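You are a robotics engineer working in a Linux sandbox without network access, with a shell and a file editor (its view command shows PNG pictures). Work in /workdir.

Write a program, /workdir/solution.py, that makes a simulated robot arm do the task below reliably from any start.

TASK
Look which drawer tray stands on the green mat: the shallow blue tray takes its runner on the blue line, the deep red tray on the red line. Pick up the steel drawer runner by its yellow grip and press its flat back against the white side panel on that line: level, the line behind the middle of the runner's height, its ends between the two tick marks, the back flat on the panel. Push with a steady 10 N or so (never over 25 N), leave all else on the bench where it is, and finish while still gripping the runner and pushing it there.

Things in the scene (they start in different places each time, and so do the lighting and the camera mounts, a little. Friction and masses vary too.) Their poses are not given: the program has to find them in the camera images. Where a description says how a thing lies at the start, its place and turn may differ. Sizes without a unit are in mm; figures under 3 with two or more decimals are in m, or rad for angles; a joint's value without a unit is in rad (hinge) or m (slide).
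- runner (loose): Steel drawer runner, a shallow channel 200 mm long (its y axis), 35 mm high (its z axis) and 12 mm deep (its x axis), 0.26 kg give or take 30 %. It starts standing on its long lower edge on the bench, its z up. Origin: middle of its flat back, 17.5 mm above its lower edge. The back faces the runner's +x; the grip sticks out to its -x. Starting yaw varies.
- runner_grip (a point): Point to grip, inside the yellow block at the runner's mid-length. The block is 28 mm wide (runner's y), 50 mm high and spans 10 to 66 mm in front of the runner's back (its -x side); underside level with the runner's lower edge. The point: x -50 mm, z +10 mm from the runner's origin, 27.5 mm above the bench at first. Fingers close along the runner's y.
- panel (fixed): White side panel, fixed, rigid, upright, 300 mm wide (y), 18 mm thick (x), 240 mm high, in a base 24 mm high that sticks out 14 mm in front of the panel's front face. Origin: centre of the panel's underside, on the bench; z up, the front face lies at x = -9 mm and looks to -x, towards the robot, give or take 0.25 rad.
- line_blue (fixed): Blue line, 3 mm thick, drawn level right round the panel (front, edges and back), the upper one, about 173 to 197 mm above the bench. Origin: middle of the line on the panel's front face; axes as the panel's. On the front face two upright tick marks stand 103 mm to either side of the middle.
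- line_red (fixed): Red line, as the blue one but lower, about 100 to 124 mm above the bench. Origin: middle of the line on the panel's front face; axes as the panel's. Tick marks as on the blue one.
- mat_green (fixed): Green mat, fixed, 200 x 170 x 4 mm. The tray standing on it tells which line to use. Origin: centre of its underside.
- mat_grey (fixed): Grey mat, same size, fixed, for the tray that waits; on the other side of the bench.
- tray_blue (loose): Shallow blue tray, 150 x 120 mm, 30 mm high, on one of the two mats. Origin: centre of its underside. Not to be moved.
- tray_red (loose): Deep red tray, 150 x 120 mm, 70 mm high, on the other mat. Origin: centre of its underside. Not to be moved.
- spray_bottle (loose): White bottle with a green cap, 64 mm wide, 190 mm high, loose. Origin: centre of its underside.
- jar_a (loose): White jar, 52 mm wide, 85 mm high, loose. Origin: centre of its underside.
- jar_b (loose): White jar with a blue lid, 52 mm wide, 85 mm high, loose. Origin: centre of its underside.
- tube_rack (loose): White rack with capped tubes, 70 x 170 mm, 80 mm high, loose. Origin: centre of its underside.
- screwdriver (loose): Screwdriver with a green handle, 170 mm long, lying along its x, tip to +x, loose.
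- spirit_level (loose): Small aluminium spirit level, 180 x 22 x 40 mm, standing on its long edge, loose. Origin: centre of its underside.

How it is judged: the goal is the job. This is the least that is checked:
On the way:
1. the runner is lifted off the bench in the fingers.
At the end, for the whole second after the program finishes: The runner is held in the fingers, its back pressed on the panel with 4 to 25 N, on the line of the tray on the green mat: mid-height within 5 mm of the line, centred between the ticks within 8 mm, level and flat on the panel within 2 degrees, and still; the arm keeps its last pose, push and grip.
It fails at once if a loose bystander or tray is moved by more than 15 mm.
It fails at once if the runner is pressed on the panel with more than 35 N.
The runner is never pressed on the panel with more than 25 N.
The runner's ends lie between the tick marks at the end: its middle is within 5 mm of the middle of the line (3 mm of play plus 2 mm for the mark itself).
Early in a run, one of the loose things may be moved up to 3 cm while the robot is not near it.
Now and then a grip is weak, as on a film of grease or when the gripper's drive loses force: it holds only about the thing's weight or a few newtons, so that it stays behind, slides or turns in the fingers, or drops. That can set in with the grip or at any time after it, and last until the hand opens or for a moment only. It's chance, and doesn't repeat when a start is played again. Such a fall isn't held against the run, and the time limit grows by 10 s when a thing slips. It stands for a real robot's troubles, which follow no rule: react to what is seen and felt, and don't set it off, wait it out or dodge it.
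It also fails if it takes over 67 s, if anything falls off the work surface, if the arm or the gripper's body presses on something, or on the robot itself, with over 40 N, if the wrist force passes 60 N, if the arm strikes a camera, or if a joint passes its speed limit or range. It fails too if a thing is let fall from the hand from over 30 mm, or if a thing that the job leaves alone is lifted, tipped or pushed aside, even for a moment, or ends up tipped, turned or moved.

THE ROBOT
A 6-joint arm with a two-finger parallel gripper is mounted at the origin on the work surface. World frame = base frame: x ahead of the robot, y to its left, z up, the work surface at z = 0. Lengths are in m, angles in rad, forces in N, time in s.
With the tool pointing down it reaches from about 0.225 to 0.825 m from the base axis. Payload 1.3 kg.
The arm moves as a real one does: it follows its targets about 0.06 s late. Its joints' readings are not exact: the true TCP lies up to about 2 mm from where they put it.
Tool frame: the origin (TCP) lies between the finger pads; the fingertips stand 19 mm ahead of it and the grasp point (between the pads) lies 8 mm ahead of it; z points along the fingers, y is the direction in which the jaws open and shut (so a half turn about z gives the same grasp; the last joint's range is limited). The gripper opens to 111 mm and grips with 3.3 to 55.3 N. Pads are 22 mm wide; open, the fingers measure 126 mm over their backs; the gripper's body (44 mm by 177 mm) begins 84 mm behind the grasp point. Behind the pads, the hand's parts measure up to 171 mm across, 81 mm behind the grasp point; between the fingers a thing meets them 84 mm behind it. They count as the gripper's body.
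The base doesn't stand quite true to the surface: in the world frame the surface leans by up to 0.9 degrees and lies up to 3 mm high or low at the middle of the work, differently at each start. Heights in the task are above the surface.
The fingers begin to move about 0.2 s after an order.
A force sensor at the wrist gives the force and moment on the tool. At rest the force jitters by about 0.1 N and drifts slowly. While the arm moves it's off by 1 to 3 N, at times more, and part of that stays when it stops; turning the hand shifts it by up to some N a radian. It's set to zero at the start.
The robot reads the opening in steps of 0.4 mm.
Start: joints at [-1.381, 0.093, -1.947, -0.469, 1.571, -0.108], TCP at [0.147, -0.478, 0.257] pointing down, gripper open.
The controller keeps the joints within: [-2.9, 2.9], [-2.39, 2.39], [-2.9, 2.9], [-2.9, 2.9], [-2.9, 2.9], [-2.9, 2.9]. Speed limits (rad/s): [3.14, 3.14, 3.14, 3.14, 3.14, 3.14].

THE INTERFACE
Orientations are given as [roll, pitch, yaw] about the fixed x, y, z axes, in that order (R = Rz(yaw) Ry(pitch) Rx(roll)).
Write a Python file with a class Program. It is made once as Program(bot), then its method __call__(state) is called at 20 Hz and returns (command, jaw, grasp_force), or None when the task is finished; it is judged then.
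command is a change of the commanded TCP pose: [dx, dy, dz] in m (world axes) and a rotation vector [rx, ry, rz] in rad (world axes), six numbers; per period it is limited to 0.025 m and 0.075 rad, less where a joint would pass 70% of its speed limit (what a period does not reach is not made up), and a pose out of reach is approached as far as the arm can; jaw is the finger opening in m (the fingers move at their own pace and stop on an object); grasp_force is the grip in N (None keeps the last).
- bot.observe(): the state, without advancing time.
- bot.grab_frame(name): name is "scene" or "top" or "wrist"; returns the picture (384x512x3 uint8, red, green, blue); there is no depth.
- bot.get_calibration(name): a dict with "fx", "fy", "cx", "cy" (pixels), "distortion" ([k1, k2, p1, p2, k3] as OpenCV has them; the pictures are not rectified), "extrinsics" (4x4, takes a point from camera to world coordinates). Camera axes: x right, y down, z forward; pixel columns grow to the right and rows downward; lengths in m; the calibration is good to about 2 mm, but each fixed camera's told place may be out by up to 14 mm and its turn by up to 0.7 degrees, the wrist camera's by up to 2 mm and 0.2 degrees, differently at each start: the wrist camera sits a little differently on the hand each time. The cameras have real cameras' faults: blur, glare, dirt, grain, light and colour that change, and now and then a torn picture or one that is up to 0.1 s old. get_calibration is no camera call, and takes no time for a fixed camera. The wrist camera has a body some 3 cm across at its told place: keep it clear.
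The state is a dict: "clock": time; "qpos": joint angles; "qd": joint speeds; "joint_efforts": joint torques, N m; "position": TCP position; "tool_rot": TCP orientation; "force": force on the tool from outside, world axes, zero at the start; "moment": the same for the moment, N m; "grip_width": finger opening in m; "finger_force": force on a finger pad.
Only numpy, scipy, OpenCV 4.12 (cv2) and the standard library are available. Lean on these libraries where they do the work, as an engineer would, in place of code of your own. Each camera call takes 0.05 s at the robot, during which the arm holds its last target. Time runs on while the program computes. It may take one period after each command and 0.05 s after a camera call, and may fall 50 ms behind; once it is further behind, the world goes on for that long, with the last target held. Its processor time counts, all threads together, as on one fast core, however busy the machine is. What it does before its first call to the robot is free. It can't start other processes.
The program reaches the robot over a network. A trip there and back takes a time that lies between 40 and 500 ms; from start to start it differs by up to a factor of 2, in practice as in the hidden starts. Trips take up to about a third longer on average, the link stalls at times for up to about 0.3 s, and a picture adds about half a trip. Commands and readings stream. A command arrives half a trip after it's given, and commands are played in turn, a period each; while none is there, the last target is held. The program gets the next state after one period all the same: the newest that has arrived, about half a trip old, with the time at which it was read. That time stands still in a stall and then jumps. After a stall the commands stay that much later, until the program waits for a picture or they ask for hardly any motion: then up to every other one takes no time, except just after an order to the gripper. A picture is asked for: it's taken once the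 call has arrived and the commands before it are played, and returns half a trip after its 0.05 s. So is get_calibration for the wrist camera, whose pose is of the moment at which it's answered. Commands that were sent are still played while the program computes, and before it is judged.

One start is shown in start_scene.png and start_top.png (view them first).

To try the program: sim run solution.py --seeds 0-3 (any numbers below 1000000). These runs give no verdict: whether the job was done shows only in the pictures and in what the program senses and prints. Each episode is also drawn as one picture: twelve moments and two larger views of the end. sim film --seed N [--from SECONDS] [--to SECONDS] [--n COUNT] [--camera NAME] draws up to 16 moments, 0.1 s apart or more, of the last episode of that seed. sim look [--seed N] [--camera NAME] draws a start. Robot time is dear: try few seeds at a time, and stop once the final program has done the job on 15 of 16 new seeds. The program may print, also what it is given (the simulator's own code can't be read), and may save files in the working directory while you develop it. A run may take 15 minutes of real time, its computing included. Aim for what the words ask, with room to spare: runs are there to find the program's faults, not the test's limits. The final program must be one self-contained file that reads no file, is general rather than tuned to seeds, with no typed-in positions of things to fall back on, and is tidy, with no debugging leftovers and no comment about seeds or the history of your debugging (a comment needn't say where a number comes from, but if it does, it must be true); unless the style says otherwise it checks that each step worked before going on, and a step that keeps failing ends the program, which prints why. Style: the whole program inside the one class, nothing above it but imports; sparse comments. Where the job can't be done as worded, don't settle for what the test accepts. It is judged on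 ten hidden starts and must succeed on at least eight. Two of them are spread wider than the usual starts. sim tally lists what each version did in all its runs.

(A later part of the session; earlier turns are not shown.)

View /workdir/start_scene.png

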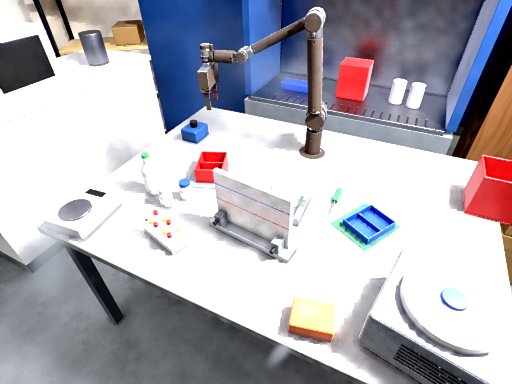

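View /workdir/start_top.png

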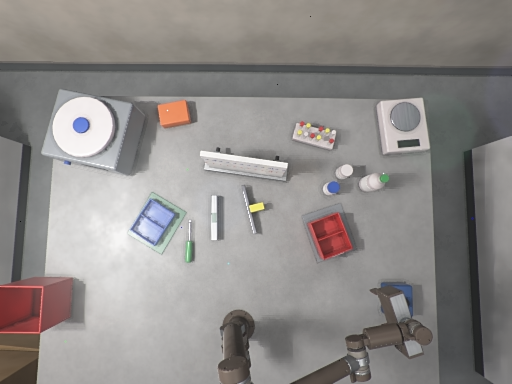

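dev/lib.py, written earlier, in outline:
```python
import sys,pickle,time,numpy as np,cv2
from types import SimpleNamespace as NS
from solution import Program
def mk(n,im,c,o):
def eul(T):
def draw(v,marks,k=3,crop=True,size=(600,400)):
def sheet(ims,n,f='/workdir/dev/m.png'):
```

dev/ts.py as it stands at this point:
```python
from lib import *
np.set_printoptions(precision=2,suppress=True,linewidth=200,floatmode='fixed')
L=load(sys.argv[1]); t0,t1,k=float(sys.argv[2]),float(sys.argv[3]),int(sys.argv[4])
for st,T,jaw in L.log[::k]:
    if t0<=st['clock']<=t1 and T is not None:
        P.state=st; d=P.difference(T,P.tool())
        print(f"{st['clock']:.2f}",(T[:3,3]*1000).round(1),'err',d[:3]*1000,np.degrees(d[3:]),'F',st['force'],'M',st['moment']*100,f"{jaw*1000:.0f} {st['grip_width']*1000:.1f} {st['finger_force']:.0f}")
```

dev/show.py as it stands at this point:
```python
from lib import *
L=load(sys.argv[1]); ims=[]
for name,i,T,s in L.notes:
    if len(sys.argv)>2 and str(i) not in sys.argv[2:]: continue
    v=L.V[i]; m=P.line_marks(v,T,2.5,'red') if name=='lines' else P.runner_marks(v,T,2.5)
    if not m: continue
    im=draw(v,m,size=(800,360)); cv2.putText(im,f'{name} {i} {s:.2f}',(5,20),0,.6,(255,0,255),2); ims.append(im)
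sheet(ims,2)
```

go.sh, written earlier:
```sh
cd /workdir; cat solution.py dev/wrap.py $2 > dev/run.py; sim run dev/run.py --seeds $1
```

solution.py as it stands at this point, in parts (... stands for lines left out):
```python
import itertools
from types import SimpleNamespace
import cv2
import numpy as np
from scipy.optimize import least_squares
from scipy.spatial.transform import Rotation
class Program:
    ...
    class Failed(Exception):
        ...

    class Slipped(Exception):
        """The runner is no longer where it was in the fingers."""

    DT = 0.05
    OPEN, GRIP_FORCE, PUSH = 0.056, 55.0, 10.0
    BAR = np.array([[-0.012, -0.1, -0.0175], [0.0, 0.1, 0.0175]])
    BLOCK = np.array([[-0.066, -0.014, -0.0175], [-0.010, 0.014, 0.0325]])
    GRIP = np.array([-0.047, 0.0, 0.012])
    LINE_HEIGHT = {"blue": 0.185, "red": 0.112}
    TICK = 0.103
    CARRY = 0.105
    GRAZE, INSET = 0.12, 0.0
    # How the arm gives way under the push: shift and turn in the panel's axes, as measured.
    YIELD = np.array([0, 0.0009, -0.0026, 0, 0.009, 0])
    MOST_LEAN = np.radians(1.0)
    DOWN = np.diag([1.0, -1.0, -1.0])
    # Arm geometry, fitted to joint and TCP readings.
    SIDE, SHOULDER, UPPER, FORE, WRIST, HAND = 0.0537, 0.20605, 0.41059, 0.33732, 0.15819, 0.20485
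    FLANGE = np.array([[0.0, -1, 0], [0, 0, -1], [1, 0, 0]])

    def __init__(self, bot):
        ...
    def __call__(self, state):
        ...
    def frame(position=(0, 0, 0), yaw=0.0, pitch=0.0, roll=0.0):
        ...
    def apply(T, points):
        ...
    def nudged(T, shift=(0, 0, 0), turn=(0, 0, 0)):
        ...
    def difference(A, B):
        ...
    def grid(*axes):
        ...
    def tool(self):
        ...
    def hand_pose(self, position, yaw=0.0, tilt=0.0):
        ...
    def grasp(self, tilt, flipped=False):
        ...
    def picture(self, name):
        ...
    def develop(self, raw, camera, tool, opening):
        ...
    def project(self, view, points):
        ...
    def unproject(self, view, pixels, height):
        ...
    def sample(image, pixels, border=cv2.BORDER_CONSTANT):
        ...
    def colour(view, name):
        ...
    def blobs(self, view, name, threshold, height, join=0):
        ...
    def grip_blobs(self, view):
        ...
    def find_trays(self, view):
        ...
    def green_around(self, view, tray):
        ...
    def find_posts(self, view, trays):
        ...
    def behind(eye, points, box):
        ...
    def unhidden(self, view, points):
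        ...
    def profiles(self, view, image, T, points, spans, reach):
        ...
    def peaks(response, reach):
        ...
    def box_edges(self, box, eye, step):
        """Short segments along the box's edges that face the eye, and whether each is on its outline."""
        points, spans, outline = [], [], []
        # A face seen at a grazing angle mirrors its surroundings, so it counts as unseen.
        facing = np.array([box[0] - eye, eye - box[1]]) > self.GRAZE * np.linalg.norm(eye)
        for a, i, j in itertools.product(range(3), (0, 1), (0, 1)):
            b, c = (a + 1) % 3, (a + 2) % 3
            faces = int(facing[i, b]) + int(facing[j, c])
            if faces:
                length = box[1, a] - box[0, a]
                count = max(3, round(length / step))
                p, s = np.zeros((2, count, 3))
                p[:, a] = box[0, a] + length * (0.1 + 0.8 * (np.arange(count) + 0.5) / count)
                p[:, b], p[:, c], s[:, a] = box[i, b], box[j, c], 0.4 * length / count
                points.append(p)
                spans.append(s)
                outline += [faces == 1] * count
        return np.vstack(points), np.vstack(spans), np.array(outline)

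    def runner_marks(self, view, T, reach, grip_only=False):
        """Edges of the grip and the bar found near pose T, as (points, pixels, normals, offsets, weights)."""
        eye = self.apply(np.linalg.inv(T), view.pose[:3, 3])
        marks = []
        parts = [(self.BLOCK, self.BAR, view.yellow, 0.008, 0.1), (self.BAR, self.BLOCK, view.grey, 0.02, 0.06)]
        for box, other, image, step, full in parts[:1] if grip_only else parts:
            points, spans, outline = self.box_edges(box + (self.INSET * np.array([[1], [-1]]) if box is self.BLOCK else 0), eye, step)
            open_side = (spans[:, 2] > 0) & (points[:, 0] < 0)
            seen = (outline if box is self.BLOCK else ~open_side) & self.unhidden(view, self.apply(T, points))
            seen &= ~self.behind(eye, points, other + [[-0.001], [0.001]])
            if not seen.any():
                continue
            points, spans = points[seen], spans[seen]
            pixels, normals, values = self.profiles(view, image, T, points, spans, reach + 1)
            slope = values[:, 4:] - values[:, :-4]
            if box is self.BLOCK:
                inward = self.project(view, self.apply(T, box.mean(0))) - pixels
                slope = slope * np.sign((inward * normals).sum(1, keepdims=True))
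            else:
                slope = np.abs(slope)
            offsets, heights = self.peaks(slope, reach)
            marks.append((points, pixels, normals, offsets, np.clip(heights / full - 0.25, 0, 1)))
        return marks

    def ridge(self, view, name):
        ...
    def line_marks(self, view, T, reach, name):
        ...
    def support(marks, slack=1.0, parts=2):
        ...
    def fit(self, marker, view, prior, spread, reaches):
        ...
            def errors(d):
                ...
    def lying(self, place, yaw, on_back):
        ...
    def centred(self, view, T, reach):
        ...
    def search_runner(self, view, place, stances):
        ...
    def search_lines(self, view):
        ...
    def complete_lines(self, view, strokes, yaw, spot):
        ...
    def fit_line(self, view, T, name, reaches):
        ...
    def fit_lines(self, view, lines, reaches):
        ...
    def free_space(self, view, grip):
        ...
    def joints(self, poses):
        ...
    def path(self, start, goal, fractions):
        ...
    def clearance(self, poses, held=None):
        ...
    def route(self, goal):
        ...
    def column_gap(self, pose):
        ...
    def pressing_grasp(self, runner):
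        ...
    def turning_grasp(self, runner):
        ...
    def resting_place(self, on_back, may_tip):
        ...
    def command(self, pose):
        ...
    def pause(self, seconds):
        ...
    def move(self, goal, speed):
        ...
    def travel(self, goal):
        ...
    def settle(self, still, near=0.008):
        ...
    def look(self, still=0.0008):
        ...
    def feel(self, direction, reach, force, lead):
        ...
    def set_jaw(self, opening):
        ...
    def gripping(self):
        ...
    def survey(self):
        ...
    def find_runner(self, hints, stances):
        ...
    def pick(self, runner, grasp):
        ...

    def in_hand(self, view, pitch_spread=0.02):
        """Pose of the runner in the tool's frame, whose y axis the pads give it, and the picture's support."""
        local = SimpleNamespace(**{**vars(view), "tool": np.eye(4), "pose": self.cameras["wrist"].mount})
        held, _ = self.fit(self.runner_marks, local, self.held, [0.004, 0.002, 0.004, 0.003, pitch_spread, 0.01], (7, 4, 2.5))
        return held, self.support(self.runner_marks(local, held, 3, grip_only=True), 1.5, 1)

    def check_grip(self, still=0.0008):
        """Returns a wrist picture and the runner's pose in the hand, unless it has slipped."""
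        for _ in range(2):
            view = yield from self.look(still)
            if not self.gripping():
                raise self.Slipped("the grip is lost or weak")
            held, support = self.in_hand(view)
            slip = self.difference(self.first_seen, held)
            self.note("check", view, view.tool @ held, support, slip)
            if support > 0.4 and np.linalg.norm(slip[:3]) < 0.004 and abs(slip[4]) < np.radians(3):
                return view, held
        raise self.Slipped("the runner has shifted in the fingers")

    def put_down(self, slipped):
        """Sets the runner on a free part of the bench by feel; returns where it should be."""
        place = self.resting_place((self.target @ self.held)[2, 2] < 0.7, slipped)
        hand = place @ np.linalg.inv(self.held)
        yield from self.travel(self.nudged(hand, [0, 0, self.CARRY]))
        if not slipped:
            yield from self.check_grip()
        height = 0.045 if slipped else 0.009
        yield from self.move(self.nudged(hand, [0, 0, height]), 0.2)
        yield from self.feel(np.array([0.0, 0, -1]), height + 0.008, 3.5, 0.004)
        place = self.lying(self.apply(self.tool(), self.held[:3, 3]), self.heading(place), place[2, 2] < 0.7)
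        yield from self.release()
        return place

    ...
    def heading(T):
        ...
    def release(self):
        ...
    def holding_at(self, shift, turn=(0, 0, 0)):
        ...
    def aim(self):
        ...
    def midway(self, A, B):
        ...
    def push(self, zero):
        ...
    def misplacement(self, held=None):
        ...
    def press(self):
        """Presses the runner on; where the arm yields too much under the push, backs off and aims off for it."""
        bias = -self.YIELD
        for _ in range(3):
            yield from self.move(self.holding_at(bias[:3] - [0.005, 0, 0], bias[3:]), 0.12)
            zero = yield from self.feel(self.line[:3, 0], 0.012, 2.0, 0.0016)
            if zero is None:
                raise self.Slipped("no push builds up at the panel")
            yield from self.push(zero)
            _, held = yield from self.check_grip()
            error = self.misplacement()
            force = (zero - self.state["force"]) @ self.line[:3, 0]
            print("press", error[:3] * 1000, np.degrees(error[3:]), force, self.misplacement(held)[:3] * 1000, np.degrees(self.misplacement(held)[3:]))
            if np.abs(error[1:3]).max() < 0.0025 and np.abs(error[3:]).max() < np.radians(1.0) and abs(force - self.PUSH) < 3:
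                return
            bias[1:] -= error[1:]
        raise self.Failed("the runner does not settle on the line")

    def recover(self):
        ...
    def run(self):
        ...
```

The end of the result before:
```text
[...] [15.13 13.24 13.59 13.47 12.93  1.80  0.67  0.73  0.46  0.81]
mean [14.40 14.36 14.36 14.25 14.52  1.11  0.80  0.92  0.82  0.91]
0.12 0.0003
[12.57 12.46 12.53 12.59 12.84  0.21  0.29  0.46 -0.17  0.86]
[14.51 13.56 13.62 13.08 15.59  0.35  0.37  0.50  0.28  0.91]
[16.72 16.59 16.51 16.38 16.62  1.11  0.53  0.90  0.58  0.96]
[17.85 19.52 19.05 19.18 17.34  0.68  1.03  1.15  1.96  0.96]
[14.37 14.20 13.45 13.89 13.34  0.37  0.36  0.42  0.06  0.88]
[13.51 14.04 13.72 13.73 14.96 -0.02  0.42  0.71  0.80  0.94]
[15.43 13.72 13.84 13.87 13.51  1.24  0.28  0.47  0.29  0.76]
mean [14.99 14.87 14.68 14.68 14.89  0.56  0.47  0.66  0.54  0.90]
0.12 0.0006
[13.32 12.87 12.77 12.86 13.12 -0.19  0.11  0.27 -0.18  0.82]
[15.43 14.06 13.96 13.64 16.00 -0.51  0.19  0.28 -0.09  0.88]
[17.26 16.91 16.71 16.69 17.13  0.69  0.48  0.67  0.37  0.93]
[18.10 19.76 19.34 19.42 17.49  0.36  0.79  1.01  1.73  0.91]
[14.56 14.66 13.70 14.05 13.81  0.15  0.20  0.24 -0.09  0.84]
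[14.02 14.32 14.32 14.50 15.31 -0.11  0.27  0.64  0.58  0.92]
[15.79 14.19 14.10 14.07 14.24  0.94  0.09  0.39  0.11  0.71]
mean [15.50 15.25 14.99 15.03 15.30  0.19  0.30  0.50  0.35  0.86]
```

```bash
cd /workdir; python3 - <<'E'
s=open('solution.py').read()
def rep(a,b):
    global s
    assert a in s,a
    s=s.replace(a,b)
rep("    GRAZE, INSET = 0.12, 0.0\n","")
rep("self.GRAZE","0.12")
rep("self.box_edges(box + (self.INSET * np.array([[1], [-1]]) if box is self.BLOCK else 0), eye, step)","self.box_edges(box, eye, step)")
rep("    BLOCK = np.array([[-0.066, -0.014, -0.0175], [-0.010, 0.014, 0.0325]])\n","    # The grip's yellow fades a little short of its edges.\n    BLOCK = np.array([[-0.066, -0.014, -0.0175], [-0.010, 0.014, 0.0325]]) + [[0.0004], [-0.0004]]\n")
rep('''    # How the arm gives way under the push: shift and turn in the panel's axes, as measured.
    YIELD = np.array([0, 0.0009, -0.0026, 0, 0.009, 0])
''','')
rep("        bias = -self.YIELD\n",'''        # Under the push the arm sinks, nods, and swings aside by the push's lever about the base, as measured.
        lever = self.line[:3, 3] @ self.line[:3, 1]
        bias = -np.array([0, 0.009 * lever - 0.0004, -0.0027, 0, 0.008, 0])
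''')
open('solution.py','w').write(s)
E
cd dev; cat > t7.py <<'E'
from lib import *
np.set_printoptions(precision=1,suppress=True,linewidth=200,floatmode='fixed')
ims=[]
for n in sys.argv[1:]:
    L=load(n); v=L.V[L.notes[0][1]]; P.cameras['wrist']=NS(mount=np.linalg.inv(v.tool)@v.pose)
    l,_=P.search_lines(v); T=l[L.name]
    hs=np.arange(.236,.246,.0002)-T[2,3]; out=[]
    for x in (0,.018):
        hs=np.arange(.228,.252,.0002)-T[2,3]
        pts=np.array([[[x,y,h] for y in np.linspace(-.12,.12,40)] for h in hs])
        pr=P.sample(v.grey,P.project(v,P.apply(T,pts))).mean(1); g=np.abs(np.convolve(pr,np.r_[np.ones(6),-np.ones(6)],'same'))[8:-8]
        out.append((hs[8+g.argmax()],g.max()))
    k=max(i for i,m in enumerate(L.notes) if m[0]=='hover'); i=L.notes[k][1]
    P.held=L.held; h=P.midway(*[P.in_hand(L.V[i+j],.003)[0] for j in (2,3)])
    r=(np.linalg.inv(L.line)@L.V[i+1].tool@h)[:3,3]
    print(n,L.name,'runner mid-height over the bench, via panel top:',[ (round((r[2]-(o[0]-.24))*1000,1),round(float(o[1]),1)) for o in out])
E
python3 t7.py 3 4 5 6 7 8 9
```

```text
3 blue runner mid-height over the bench, via panel top: [(np.float64(16.9), 2.1), (np.float64(17.1), 2.3)]
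4 red runner mid-height over the bench, via panel top: [(np.float64(20.7), 1.7), (np.float64(20.3), 2.0)]
5 red runner mid-height over the bench, via panel top: [(np.float64(19.8), 0.8), (np.float64(19.4), 2.2)]
6 red runner mid-height over the bench, via panel top: [(np.float64(18.1), 2.0), (np.float64(18.1), 2.5)]
7 blue runner mid-height over the bench, via panel top: [(np.float64(19.9), 1.6), (np.float64(19.9), 2.0)]
8 blue runner mid-height over the bench, via panel top: [(np.float64(7.7), 0.6), (np.float64(18.7), 1.4)]
9 red runner mid-height over the bench, via panel top: [(np.float64(7.8), 2.3), (np.float64(18.8), 2.2)]
```

```bash
cd /workdir; python3 - <<'E'
s=open('solution.py').read()
def rep(a,b):
    global s
    assert a in s,a
    s=s.replace(a,b)
rep("[[0.0004], [-0.0004]]","[[0.0003], [-0.0003]]")
rep("def check_grip(self, still=0.0008):","def check_grip(self, still=0.0008, slack=1):")
rep("support > 0.4 and np.linalg.norm(slip[:3]) < 0.004 and abs(slip[4]) < np.radians(3)","support > 0.35 and np.linalg.norm(slip[:3]) < 0.004 * slack and abs(slip[4]) < np.radians(2.5) * slack")
rep("            yield from self.check_grip()\n        height","            yield from self.check_grip(slack=2)\n        height")
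open('solution.py','w').write(s)
E
cat > dev/inj.tpl <<'E'
    fault=None
    def gripping(s):
        if s.fault=='on' and MODE=='weak': return 0.024 < s.state["grip_width"] < 0.032
        return super().gripping()
    def command(s,pose):
        c,j,f=super().command(pose)
        if s.fault is None and s.held is not None and (WHEN): s.fault='on'; s.t0=s.state['clock']; print('inject',s.t0)
        if s.fault=='on':
            if j>0: s.fault='done'
            elif MODE=='weak': f=3.3
            else:
                j=0.04
                if s.state['clock']>s.t0+0.5: s.fault='done'
        return c,j,f
E
mk(){ sed "s/MODE/'$1'/g; s/WHEN/$2/" dev/inj.tpl > dev/inj.py; }
mk weak "s.target[2,3]>0.12"; bash dev/go.sh 6 dev/inj.py
mk drop "s.misplacement()[0]>-0.04 and abs(s.misplacement()[1])<.01 and s.target[2,3]>.1"; bash dev/go.sh 8 dev/inj.py
mk weak "s.misplacement()[0]>-0.002 and abs(s.misplacement()[1])<.01 and s.target[2,3]>.1"; bash dev/go.sh 13 dev/inj.py
```

```text
seed 6: ran (38.02 s, 1.39 s of it while the program computed)
  peaks (forces smoothed over 0.04 s; joint_speed as a share of its limit): {'wrist_N': 9.8, 'joint_speed': 0.56}
  printed:
    3.3 lines 2 [649.06 -65.42 100.28   0.68   0.73  -3.86] 0.99
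    The blue tray stands on the green mat. {'red': 0.0, 'blue': 0.02073614113032818}
    5.8 find 3 [514.12  -3.47  18.78   0.97  -0.22  52.35] 0.88
    7.9 hover 4 [514.55  -6.66  20.04   0.97  -0.22  52.37] 0.97
    10.2 gripped 5 [514.71  -6.74  20.34   0.91  -0.13  52.41] 0.97 [ 0.02 -0.05 -0.09 -0.01 -0.1  -0.1 ]
    inject 10.8917
    13.3 check 6 [565.97 -62.15 166.95   0.75   0.72  -4.02] 0.34 [ 1.76  1.67 -0.62  0.02  0.03  0.12]
    13.8 check 7 [567.09 -61.46 166.5    0.65   0.95  -3.77] 0.27 [ 3.1   1.13 -0.92  0.02 -0.08 -0.05]
    At 13.8 s the runner has shifted in the fingers; gripping anew.
    21.6 find 8 [364.32 -95.53   1.19 133.11  89.   133.52] 0.94
    23.7 hover 9 [364.97 -99.07   1.63 132.72  89.   133.4 ] 0.51
    26.0 gripped 10 [366.78 -99.52   3.11   3.61  88.67   3.58] 0.75 [ 0.35  0.5  -2.24 -0.05  2.    0.77]
    30.4 check 11 [562.11 -60.61 166.31   0.88  -1.91  -4.17] 0.91 [-1.39 -0.11 -1.12  0.02  0.58 -0.46]
    30.4 lines 11 [649.15 -65.32 101.18   0.65   0.76  -3.77] 1.0
    32.4 check 12 [577.83 -49.74 157.67   0.92  -2.24  -4.22] 0.95 [-1.33 -0.21 -0.7   0.02  0.97 -0.44]
    32.4 lines 12 [649.19 -65.44 100.5    0.67   0.74  -3.78] 0.99
    36.7 check 13 [651.07 -66.14 191.24   0.03  -1.72  -3.39] 0.98 [-1.53 -0.17 -0.72  0.02  0.24 -0.4 ]
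    press [0.1  0.48 1.79] [-0.35 -0.29  0.24] 9.94043394363487 [0.6  0.56 2.49] [-0.62 -2.47  0.45]
    The runner is pressed on the blue line.
    log 10
seed 6 drawn, picture: /workdir/pics/film_12_6.png
1 run
seed 8: ran (44.97 s, 1.62 s of it while the program computed)
  peaks (forces smoothed over 0.04 s; joint_speed as a share of its limit): {'wrist_N': 9.42, 'joint_speed': 0.52}
  printed:
    3.3 lines 2 [585.76 170.64 104.87   0.67  -0.01   7.81] 0.99
    The red tray stands on the green mat. {'blue': 2.188586222473532e-05, 'red': 0.018842580175260082}
    5.8 find 3 [ 497.36 -216.23   17.25    0.5     0.43  -30.89] 0.9
    8.0 hover 4 [ 497.2  -216.38   15.28    0.5     0.42  -30.57] 0.9
    10.2 gripped 5 [ 497.81 -217.08   15.24    0.31   -0.93  -30.91] 0.99 [ 0.79 -0.78  0.52 -0.06  1.34  0.22]
    13.7 check 6 [501.9  160.56 158.63   0.87  -0.67   7.52] 1.0 [-0.5  -0.09  0.44  0.03 -0.86  0.23]
    13.7 lines 6 [584.3  168.43 103.19   0.42   0.54   7.7 ] 0.99
    15.0 check 7 [515.52 173.75 149.18   0.81  -0.82   7.48] 1.0 [-0.24 -0.12  0.38  0.05 -0.52  0.15]
    15.0 lines 7 [583.89 169.51 103.11   0.35   0.52   7.72] 0.99
    inject 15.8833
    At 18.5 s no push builds up at the panel; gripping anew.
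    22.9 find 8 [547.76 157.61  15.89   0.39   0.53   9.17] 0.97
    25.2 hover 9 [548.68 158.02  15.5    0.4    0.53   9.56] 0.74
    27.4 gripped 10 [549.43 158.83  15.06   0.51  -0.67   9.4 ] 0.99 [ 0.6  -1.36  0.77  0.07  1.2  -0.  ]
    At 27.4 s the grip did not take; gripping anew.
    30.8 find 11 [547.91 158.81  15.83   0.4    0.53   9.16] 0.97
    33.1 hover 12 [548.66 159.12  15.39   0.4    0.53   9.38] 0.73
    35.3 gripped 13 [549.31 160.04  15.13   0.5   -0.54   9.22] 0.99 [ 0.64 -1.11  0.6   0.11  1.06  0.38]
    38.0 check 14 [500.87 158.42 155.48   0.67  -0.18   7.32] 0.99 [-0.8   0.19  1.04 -0.1  -0.38  0.07]
    38.0 lines 14 [583.8  169.36 103.12   0.42   0.58   7.68] 0.99
    39.2 check 15 [513.93 172.34 147.23   0.6   -0.26   7.34] 0.99 [-0.7   0.17  0.92 -0.08 -0.26  0.04]
    39.2 lines 15 [583.99 169.44 102.97   0.38   0.49   7.69] 0.99
    43.6 check 16 [585.24 169.84 104.54   0.02  -0.84   7.97] 0.85 [ 0.37  0.15  0.36 -0.01  0.29 -0.19]
    press [0.42 0.18 0.34] [-0.36 -0.11  0.03] 9.619985618408787 [1.38 0.27 1.51] [-0.38 -1.37  0.29]
    The runner is pressed on the red line.
    log 11
seed 8 drawn, picture: /workdir/pics/film_13_8.png
1 run
seed 13: ran (42.26 s, 1.42 s of it while the program computed)
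  peaks (forces smoothed over 0.04 s; joint_speed as a share of its limit): {'wrist_N': 9.85, 'joint_speed': 0.57}
  printed:
    3.0 lines 2 [641.01 205.41 108.21   0.98   0.17  -7.14] 0.98
    The blue tray stands on the green mat. {'blue': 0.020498943282291293, 'red': 0.0}
    5.4 find 3 [555.54 -39.81  16.46   0.79  -0.64  43.65] 0.98
    7.4 hover 4 [556.38 -40.69  16.39   0.8   -0.65  43.73] 0.9
    9.5 gripped 5 [556.54 -40.91  16.56   1.05  -1.22  43.44] 0.97 [-0.1   0.15 -0.05  0.12  0.56  0.3 ]
    13.4 check 6 [556.92 215.03 165.32   1.27  -0.28  -7.23] 0.92 [-0.33 -0.03 -0.02  0.03 -0.17 -0.11]
    13.4 lines 6 [638.54 204.69 106.07   0.61   0.64  -7.35] 0.99
    14.7 check 7 [573.3  225.22 156.67   1.23   0.03  -7.17] 0.92 [-0.18 -0.   -0.15  0.07 -0.41 -0.13]
    14.7 lines 7 [638.37 204.64 105.94   0.56   0.63  -7.25] 0.98
    inject 16.9917
    At 18.2 s no push builds up at the panel; gripping anew.
    26.8 find 8 [464.88 -97.48   0.3  128.08  89.15 128.67] 0.9
    28.8 hover 9 [464.65 -99.29  -0.49 128.61  89.16 128.84] 0.78
    31.0 gripped 10 [464.77 -99.41  -1.1   32.52  89.16  32.57] 0.78 [ 0.42  0.38  0.52 -0.1   1.2   0.11]
    35.0 check 11 [553.52 214.35 162.09   0.86  -0.3   -7.5 ] 0.86 [-1.81  0.41 -0.89  0.08 -0.27  0.26]
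    35.0 lines 11 [638.45 205.48 105.41   0.67   0.6   -7.08] 1.0
    36.3 check 12 [570.45 224.41 153.72   0.88  -1.38  -7.64] 0.93 [-1.51  0.2  -0.22  0.01  0.82  0.35]
    36.3 lines 12 [638.47 205.45 105.43   0.65   0.57  -7.1 ] 0.99
    40.9 check 13 [640.7  204.25 187.66   0.23  -0.4   -6.66] 0.95 [-1.43  0.16  0.35  0.   -0.44  0.05]
    press [ 0.35 -0.16  1.44] [-0.16 -0.29  0.36] 9.593876980049767 [1.51 0.03 1.31] [-0.43 -0.98  0.52]
    The runner is pressed on the blue line.
    log 12
seed 13 drawn, picture: /workdir/pics/film_14_13.png
1 run
```

View /workdir/pics/film_12_6.png

```bash
cd /workdir/dev; python3 ts.py 11 25.8 28.2 2; echo; python3 ts.py 10 13.8 20 4; echo; python3 ts.py 12 16.5 25 4; python3 show.py 10 6 7 8 9 10 11 13
```

View /workdir/dev/m.png

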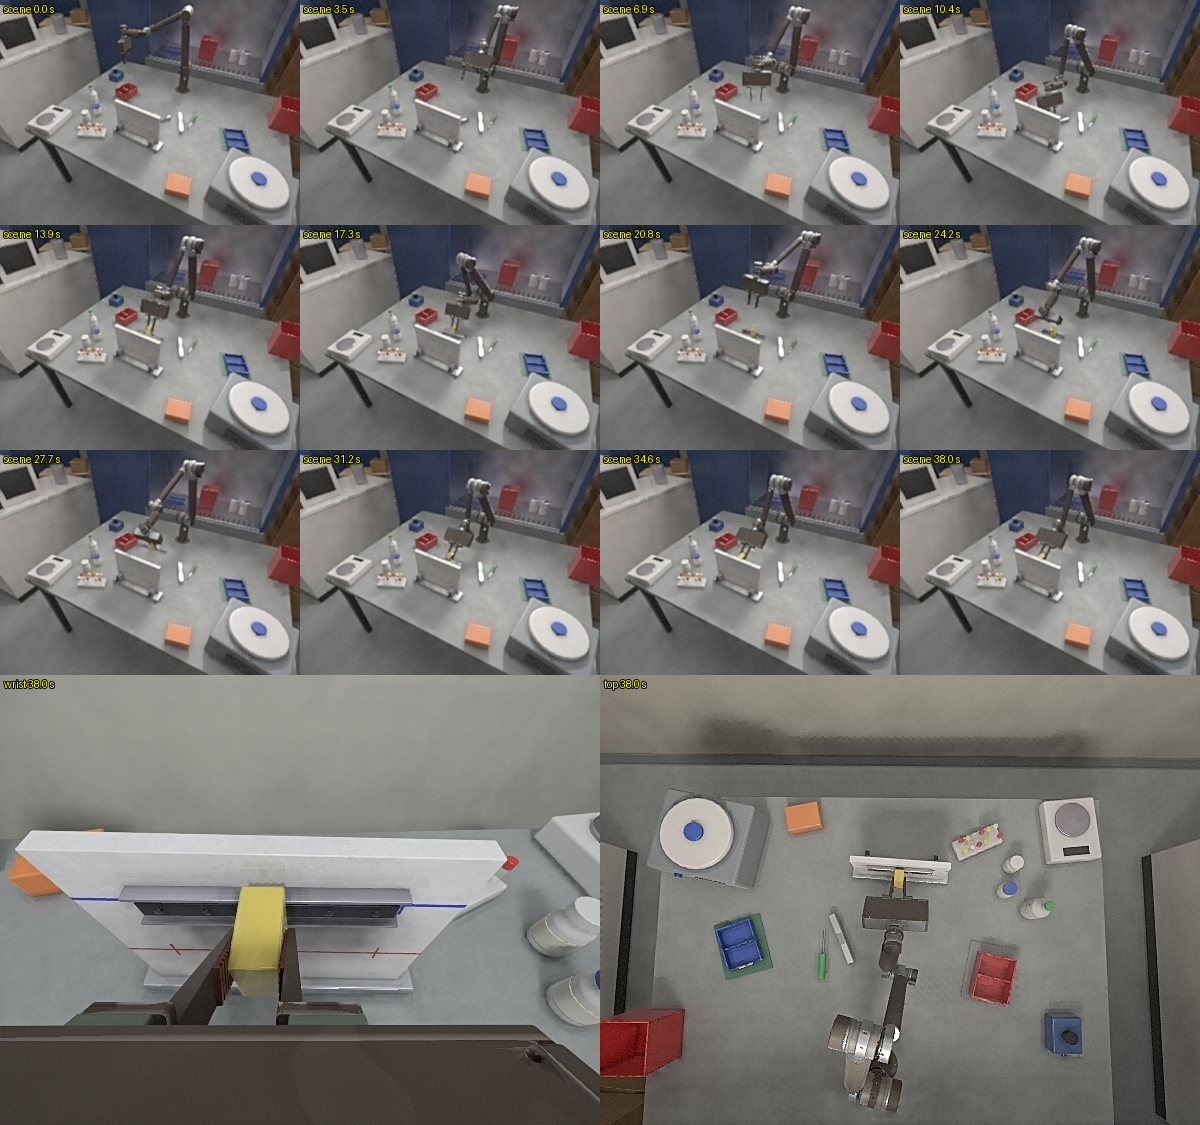

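```text
25.81 [498.90 149.50  64.00] err [-0.14 -0.06 29.49] [-0.01 -0.03 -0.21] F [ 2.08 -0.04  0.98] M [ 0.55 25.21 -3.15] 56 56.0 0
25.91 [499.00 149.50  51.60] err [-0.29 -0.08 27.82] [-0.04  0.01 -0.21] F [1.66 0.94 0.46] M [ 0.22 24.54 -0.50] 56 56.0 0
26.01 [499.10 149.50  42.50] err [-1.31 -0.09 22.20] [-0.06  0.17 -0.16] F [3.07 0.81 0.17] M [-1.97 25.66 -2.15] 56 56.0 0
26.11 [499.20 149.50  37.40] err [-2.96 -0.29 13.71] [-0.10  0.41 -0.11] F [ 1.68  1.21 -0.74] M [-2.15 25.03 -2.06] 56 56.0 0
26.21 [499.20 149.50  35.50] err [-3.46 -0.29  5.71] [-0.12  0.49 -0.06] F [ 1.89  0.92 -0.73] M [-3.81 25.17 -1.11] 56 56.0 0
26.31 [499.20 149.50  35.20] err [-2.55  0.02  1.00] [-0.08  0.36 -0.00] F [ 1.74  0.31 -0.56] M [-0.90 24.79 -2.76] 56 56.0 0
26.41 [499.20 149.50  35.20] err [-1.52  0.31 -0.46] [-0.04  0.19  0.03] F [ 2.29  0.73 -0.37] M [-1.91 25.33 -2.59] 0 56.0 0
26.51 [499.20 149.50  35.20] err [-0.82  0.48 -0.29] [-0.01  0.07  0.05] F [ 2.27  0.88 -0.19] M [-1.44 25.00 -1.46] 0 56.0 0
26.61 [499.20 149.50  35.20] err [-0.49  0.56 -0.12] [0.01 0.03 0.06] F [ 1.74  0.60 -0.49] M [-1.44 25.61 -1.34] 0 56.0 0
26.71 [499.20 149.50  35.20] err [-0.26  0.39 -0.03] [0.05 0.02 0.04] F [ 1.93  0.62 -0.18] M [-1.57 24.63 -1.16] 0 53.3 0
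26.81 [499.20 149.50  35.20] err [-0.12  0.23  0.01] [0.05 0.01 0.02] F [ 1.68  0.80 -0.29] M [-2.76 24.97 -2.07] 0 40.1 0
26.91 [499.20 149.50  35.20] err [ 0.08 -0.53  0.02] [-0.09 -0.02  0.01] F [ 1.04  0.62 -0.22] M [-8.73 25.80 -2.98] 0 27.8 55
27.01 [499.20 149.50  35.20] err [ 0.12 -0.57  0.02] [-0.11 -0.03  0.12] F [ 1.50  0.35 -0.26] M [-0.55 25.91 -1.98] 0 27.8 55
27.11 [499.20 149.50  35.20] err [ 0.12 -0.57  0.02] [-0.10 -0.02  0.12] F [ 1.51  0.32 -0.18] M [-0.94 27.11 -1.04] 0 27.8 55
27.21 [499.20 149.50  35.20] err [ 0.11 -0.59  0.00] [-0.04 -0.01 -0.04] F [ 2.12 -0.47 -0.53] M [-1.91 25.48 -1.77] 56 27.8 55
27.52 [499.20 149.50  35.20] err [ 0.10 -0.52  0.00] [ 0.05  0.01 -0.19] F [ 1.59  0.27 -0.31] M [-2.82 27.40 -0.03] 56 27.8 19
27.62 [499.20 149.50  35.20] err [ 0.09 -0.52  0.00] [ 0.05  0.01 -0.19] F [ 1.61  0.36 -0.30] M [-2.27 27.06 -0.77] 56 27.8 19
27.73 [499.20 149.50  35.20] err [ 0.10 -0.52  0.00] [ 0.05  0.01 -0.19] F [ 1.57  0.29 -0.36] M [-2.06 27.78 -1.09] 56 27.8 19
27.82 [499.20 149.50  35.20] err [ 0.11 -0.50  0.02] [ 0.05  0.00 -0.19] F [ 1.81  0.49 -0.39] M [-1.77 25.78 -2.95] 56 36.7 0
27.93 [499.20 149.50  35.20] err [ 0.14 -0.49  0.04] [ 0.06 -0.00 -0.19] F [ 1.37  0.30 -0.07] M [-2.29 27.43 -1.80] 56 51.0 0
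28.02 [499.20 149.50  35.70] err [ 0.47 -0.41 -0.27] [ 0.07 -0.04 -0.19] F [ 1.54  0.51 -0.19] M [-0.72 24.90 -1.04] 56 55.6 0
28.12 [499.20 149.50  38.90] err [ 0.50 -0.42 -3.48] [ 0.07 -0.05 -0.19] F [ 1.58  0.41 -0.23] M [-1.91 24.28 -1.12] 56 56.0 0

14.07 [506.60 -59.50 182.10] err [8.15 2.46 2.25] [-0.00  0.01 -0.19] F [-1.25 -0.36 -3.07] M [ 3.45 47.16 -3.49] 0 28.2 3
14.28 [472.10 -69.40 172.40] err [39.07 12.39 10.63] [ 0.06 -0.25 -0.54] F [ 0.24 -0.57 -1.48] M [ 8.94 28.95 -0.37] 0 28.2 3
14.47 [419.90 -84.40 157.80] err [57.40 17.22 13.91] [-0.02  0.11 -1.14] F [ 0.35  0.09 -2.58] M [ 7.36 38.97 -1.34] 0 28.2 3
14.68 [378.90 -96.20 146.30] err [46.56 13.09 11.03] [-0.12  0.19 -0.97] F [-0.86 -1.70 -2.46] M [ 2.17 48.81 -4.07] 0 28.2 3
14.88 [ 365.40 -100.10  142.50] err [16.69  1.82  3.02] [-0.12  0.23 -0.66] F [-1.55 -0.25 -3.96] M [ 3.21 55.86 -2.93] 0 28.2 3
15.07 [ 364.90 -100.20  142.00] err [ 1.52 -2.48  0.15] [-0.23  0.11 -0.17] F [-1.43 -0.98 -2.80] M [-6.03 53.33 -7.34] 0 28.2 3
15.28 [ 364.90 -100.20  133.50] err [ 0.37 -1.15  8.62] [-0.08 -0.03 -0.03] F [-0.99 -0.03 -3.12] M [ 3.35 46.25 -3.04] 0 28.2 3
15.47 [ 364.90 -100.20  108.80] err [ 0.96 -0.78 28.48] [-0.30 -0.46  0.06] F [-1.99 -0.05 -3.00] M [ 4.56 45.69 -2.22] 0 28.2 3
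15.68 [ 364.90 -100.20   87.50] err [ 1.50 -0.18 25.93] [-0.29 -0.43  0.19] F [-0.37  0.15 -2.81] M [ 1.76 46.63 -3.28] 0 28.2 3
15.88 [ 364.90 -100.20   82.40] err [ 1.31 -0.47  8.01] [-0.22 -0.28  0.14] F [-0.92 -0.56 -3.77] M [ 0.37 47.76 -3.09] 0 28.2 3
16.07 [ 364.90 -100.20   82.40] err [ 0.94 -0.81  1.73] [-0.19 -0.26  0.03] F [-1.56  0.05 -2.57] M [ 1.37 47.55 -4.12] 0 28.2 3
16.27 [ 364.90 -100.20   82.40] err [ 0.35 -0.48  0.80] [-0.09 -0.13 -0.01] F [-1.14 -0.43 -2.91] M [ 1.30 49.40 -3.71] 0 28.2 3
16.48 [ 364.90 -100.20   82.40] err [ 0.07 -0.28  0.28] [-0.03 -0.05 -0.02] F [-1.12 -0.18 -2.63] M [ 1.73 45.41 -2.74] 0 28.2 3
16.68 [ 364.90 -100.20   78.90] err [-0.00 -0.22  3.52] [-0.02 -0.03 -0.03] F [-1.05 -0.07 -2.70] M [ 1.64 47.69 -3.51] 0 28.2 3
16.88 [ 364.90 -100.20   75.70] err [-0.02 -0.17  3.17] [ 0.02  0.02 -0.02] F [-1.29  0.23 -2.72] M [ 1.57 50.34 -2.77] 0 28.2 3
17.07 [ 364.90 -100.20   72.80] err [-0.06 -0.09  3.13] [ 0.02  0.00 -0.01] F [-1.49 -0.14 -2.39] M [ 2.68 46.57 -3.55] 0 28.2 3
17.27 [ 364.90 -100.20   69.70] err [-0.07  0.17  3.19] [0.03 0.00 0.02] F [-1.34  0.32 -2.82] M [ 4.11 47.17 -1.57] 0 28.2 3
17.48 [ 364.90 -100.20   66.80] err [0.02 0.19 3.37] [-0.11 -0.05  0.23] F [-1.18  0.13 -2.21] M [-1.31 41.56 -4.17] 0 28.2 3
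17.68 [ 364.90 -100.20   65.60] err [3.22 0.15 3.49] [-0.12 -0.65  0.13] F [-1.59  0.08  1.86] M [ 3.14  1.29 -3.07] 0 28.2 3
17.88 [ 364.90 -100.20   65.60] err [2.53 1.53 1.26] [ 0.01 -0.52  0.75] F [0.41 0.19 1.99] M [-3.48 -3.09 -0.85] 56 28.2 3
18.07 [ 364.90 -100.20   65.60] err [1.40 1.39 0.93] [-0.03 -0.30  0.46] F [-0.01 -0.24  2.96] M [ -6.81 -11.02  -1.49] 56 27.8 55
18.27 [ 364.90 -100.20   65.60] err [-1.36 -0.15 -1.32] [-0.26  0.46 -0.15] F [-1.08 -0.12 -1.04] M [ 3.98 32.39 -3.38] 56 43.6 0
18.48 [ 364.90 -100.20   67.10] err [-1.70 -1.05 -2.82] [-0.30  0.50 -0.29] F [-1.33  0.01 -1.36] M [-0.23 34.74 -5.26] 56 56.0 0
18.68 [ 364.90 -100.20   82.60] err [ -2.25  -0.40 -19.37] [ 0.04  0.74 -0.28] F [-1.08 -0.35 -1.69] M [ 2.68 34.95 -1.86] 56 56.0 0
18.88 [ 364.90 -100.20  108.90] err [ -2.22  -0.92 -31.64] [ 0.14  0.72 -0.36] F [-1.93 -0.40 -1.84] M [-0.35 28.83 -3.78] 56 56.0 0
19.07 [ 364.90 -100.20  119.60] err [ -6.65   1.23 -17.15] [ 0.37  1.10 -0.43] F [-1.93 -0.22  0.35] M [-0.52 25.81 -5.77] 56 56.0 0
19.27 [ 364.90 -100.20  120.30] err [-6.09  3.60 -5.91] [ 0.39  1.00 -0.02] F [-1.25  0.05 -1.13] M [ 4.13 28.24 -1.44] 56 56.0 0
19.48 [ 366.20 -100.30  127.90] err [ -3.83   1.92 -10.24] [ 0.23 -0.19  0.69] F [-1.11 -0.30 -0.70] M [-0.66 28.96 -2.28] 56 56.0 0
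19.68 [ 370.10 -100.40  151.20] err [ -6.28  -1.03 -25.99] [ 0.25 -1.86  1.71] F [-0.98  0.67 -0.15] M [ 3.62 28.56 -2.79] 56 56.0 0
19.88 [ 375.20 -100.60  181.80] err [ -8.61  -3.21 -34.56] [ 0.14 -2.66  2.04] F [ 0.38  0.22 -1.74] M [ 6.63 28.18 -1.66] 56 56.0 0

16.64 [586.50 208.20 208.80] err [-1.14  0.78  0.35] [ 0.02 -0.05  0.06] F [ 0.49 -0.27 -3.45] M [ 9.61 55.62  2.76] 0 27.8 55
16.84 [587.80 208.10 208.70] err [-1.18  0.45  0.03] [-0.00 -0.01  0.03] F [ 0.14 -0.21 -3.57] M [ 7.60 55.95  0.47] 0 27.8 55
17.04 [589.10 207.90 208.70] err [-1.22  0.26  0.01] [ 0.00 -0.00  0.01] F [ 0.50 -0.41 -4.01] M [ 7.47 55.94  3.09] 0 27.8 55
17.24 [590.30 207.70 208.70] err [-1.23  0.05 -0.62] [ 0.20  0.12 -0.22] F [-1.72  1.68 -2.50] M [12.83 72.06  0.53] 0 28.2 3
17.44 [591.50 207.60 208.70] err [-0.90  0.45  0.44] [ 0.29 -0.08 -0.42] F [ 0.07 -0.17 -3.29] M [17.48 47.45  4.58] 0 27.8 3
17.64 [592.90 207.40 208.70] err [-1.21  0.22  0.13] [ 0.04 -0.03 -0.14] F [ 0.01 -0.63 -3.48] M [ 2.93 47.99  0.83] 0 28.2 3
17.84 [594.30 207.20 208.70] err [-1.23  0.17  0.03] [ 0.02 -0.01 -0.06] F [-0.46 -0.64 -3.53] M [ 5.55 47.70  1.90] 0 28.2 3
18.04 [595.80 207.00 208.70] err [-1.23  0.19  0.02] [ 0.01 -0.01 -0.02] F [ 0.10 -0.61 -3.21] M [ 6.75 45.49  2.65] 0 28.2 3
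18.24 [596.20 207.00 208.70] err [-0.24  0.08  0.01] [ 0.01 -0.00 -0.01] F [ 0.22 -0.62 -3.43] M [ 6.74 47.55  0.86] 0 28.2 3
18.44 [589.00 207.90 208.70] err [ 7.45 -0.84 -0.07] [ 0.02 -0.00  0.00] F [ 0.01 -0.10 -3.61] M [ 7.53 47.68  2.16] 0 28.2 3
18.64 [567.10 210.70 209.00] err [23.00 -5.45 -3.92] [-0.07  0.41 -0.29] F [ 1.05 -1.29 -3.56] M [ 7.59 48.14  3.36] 0 28.2 3
18.84 [542.50 213.80 209.20] err [24.91 -7.98 -1.90] [ 0.01  0.18 -0.52] F [-0.09 -1.05 -3.65] M [12.19 47.30  4.65] 0 27.8 3
19.04 [531.80 215.20 209.40] err [ 9.18  0.79 -1.26] [0.20 0.20 0.22] F [-0.17  0.16 -3.82] M [28.80 59.15 10.21] 0 27.8 3
19.24 [530.80 215.20 209.40] err [ 0.84  0.67 -0.21] [0.02 0.04 0.12] F [-0.15 -0.06 -2.98] M [11.27 50.48  3.76] 0 28.2 3
19.44 [529.10 206.70 207.50] err [1.74 8.80 1.82] [-0.01 -0.03 -0.14] F [ 0.35 -0.14 -3.47] M [10.83 44.95  2.50] 0 28.2 3
19.64 [521.50 170.40 199.80] err [ 6.21 36.27  7.53] [ 0.03 -0.10 -0.49] F [ 0.72  0.29 -2.74] M [16.59 44.26  4.16] 0 27.8 3
19.84 [510.00 115.00 187.90] err [10.07 51.61 11.15] [-0.03 -0.13 -0.99] F [-0.53  0.58 -3.21] M [12.27 46.71  4.98] 0 27.8 3
20.04 [498.00  57.60 175.70] err [10.69 51.91 11.54] [-0.15 -0.14 -1.16] F [-0.27  0.69 -2.88] M [ 6.60 45.75  0.90] 0 28.2 3
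20.24 [486.10   0.30 163.40] err [10.89 51.49 13.37] [-0.21 -0.32 -1.19] F [ 1.03  0.10 -3.04] M [ 6.18 44.98  1.37] 0 28.2 3
20.44 [474.50 -55.20 151.60] err [10.92 48.94 16.18] [-0.47 -0.67 -1.20] F [ 1.92 -1.23 -4.45] M [ 6.52 45.90  3.66] 0 28.2 3
20.64 [467.00 -91.50 143.80] err [ 6.22 25.24 12.10] [-1.22 -0.42 -1.28] F [ 1.27 -1.24 -4.07] M [ 0.34 48.06 -0.08] 0 28.2 3
20.84 [ 465.20 -100.00  142.00] err [ 0.20 -1.39  6.57] [-1.56 -0.22 -0.63] F [-0.00 -1.48 -3.70] M [-13.17  52.88  -6.61] 0 28.2 3
21.04 [ 465.20 -100.10  140.90] err [-0.29 -3.68  4.03] [-0.67 -0.20 -0.16] F [ 0.46 -0.99 -3.86] M [-1.20 48.79  1.05] 0 28.2 3
21.24 [ 465.20 -100.10  128.30] err [-0.23 -2.03 13.02] [-0.28 -0.10 -0.07] F [ 0.78  0.21 -3.47] M [ 2.48 45.94  2.10] 0 28.2 3
21.44 [ 465.20 -100.10  101.70] err [ 0.09 -1.33 24.61] [-0.19 -0.09 -0.03] F [ 0.76 -0.76 -3.57] M [ 1.19 45.00  0.96] 0 28.2 3
21.64 [ 465.20 -100.10   84.60] err [-0.21 -1.08 14.32] [-0.12  0.09 -0.02] F [ 0.18 -1.30 -4.65] M [ 0.94 47.94 -0.51] 0 28.2 3
21.84 [ 465.20 -100.10   82.00] err [-0.31 -1.03  1.47] [-0.08  0.11 -0.05] F [ 0.83 -0.85 -3.99] M [ 1.54 46.74  0.49] 0 28.2 3
22.04 [ 465.20 -100.10   82.00] err [ 0.13 -0.34  0.20] [-0.05 -0.03  0.00] F [ 0.69 -0.48 -3.41] M [ 3.34 47.61  2.12] 0 28.2 3
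22.24 [ 465.20 -100.10   81.00] err [0.09 0.00 1.14] [-0.03 -0.03  0.02] F [ 0.69 -0.62 -3.35] M [-0.17 47.03  1.87] 0 28.2 3
22.44 [ 465.20 -100.10   77.70] err [0.12 0.09 3.18] [-0.02 -0.04  0.02] F [ 0.40 -0.50 -3.33] M [ 0.07 45.18  1.15] 0 28.2 3
22.64 [ 465.20 -100.10   74.20] err [0.06 0.12 3.18] [-0.01 -0.02  0.02] F [ 0.24 -0.84 -3.66] M [ 0.71 45.51  2.77] 0 28.2 3
22.84 [ 465.20 -100.10   70.60] err [-0.04  0.17  3.15] [ 0.01 -0.00  0.01] F [ 0.81 -0.21 -3.30] M [ 1.74 44.44  1.03] 0 28.2 3
23.04 [ 465.20 -100.10   67.00] err [-0.22  0.24  3.12] [0.02 0.02 0.01] F [ 0.38 -0.28 -3.63] M [ 1.18 44.90  2.09] 0 28.2 3
23.24 [ 465.20 -100.10   63.30] err [-0.45  0.34  3.08] [0.03 0.05 0.01] F [-0.04 -0.50 -3.77] M [ 1.11 45.71  1.32] 0 28.2 3
23.44 [ 465.20 -100.10   61.20] err [0.49 0.38 3.38] [ 0.24 -0.33 -0.48] F [ 1.16 -1.39  1.25] M [-0.66 -0.95  2.07] 0 28.2 3
23.64 [ 465.20 -100.10   61.20] err [1.23 0.95 1.88] [ 0.29 -0.44 -0.12] F [ 1.64 -0.71  2.17] M [ -0.23 -13.78  -0.05] 56 28.2 3
23.84 [ 465.20 -100.10   61.20] err [1.27 0.98 1.78] [ 0.27 -0.45 -0.02] F [ 0.58 -0.97  3.90] M [  3.96 -12.30  -5.16] 56 27.8 55
24.04 [ 465.20 -100.10   61.20] err [-1.14 -0.24 -1.96] [-0.34  0.43  0.27] F [ 0.40  0.33 -2.43] M [11.75 26.81  6.37] 56 49.0 0
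24.24 [ 465.20 -100.10   64.80] err [-1.04 -0.32 -5.36] [-0.45  0.41  0.27] F [-0.00 -0.39 -1.10] M [ 1.47 26.39  1.16] 56 56.0 0
24.44 [ 465.20 -100.10   86.80] err [ -1.18   0.45 -25.15] [-0.08  0.63  0.21] F [ 0.62 -0.11 -0.88] M [-0.22 23.29  1.07] 56 56.0 0
24.64 [ 465.20 -100.10  112.90] err [ -0.34   0.25 -26.50] [-0.12  0.45  0.21] F [ 0.55 -1.38 -1.31] M [ 0.21 23.99  1.09] 56 56.0 0
24.84 [ 465.20 -100.10  119.90] err [-2.32  1.21 -9.47] [-0.05  0.56  0.22] F [-0.14 -0.21  0.32] M [ 2.17 24.24  2.77] 56 56.0 0
```

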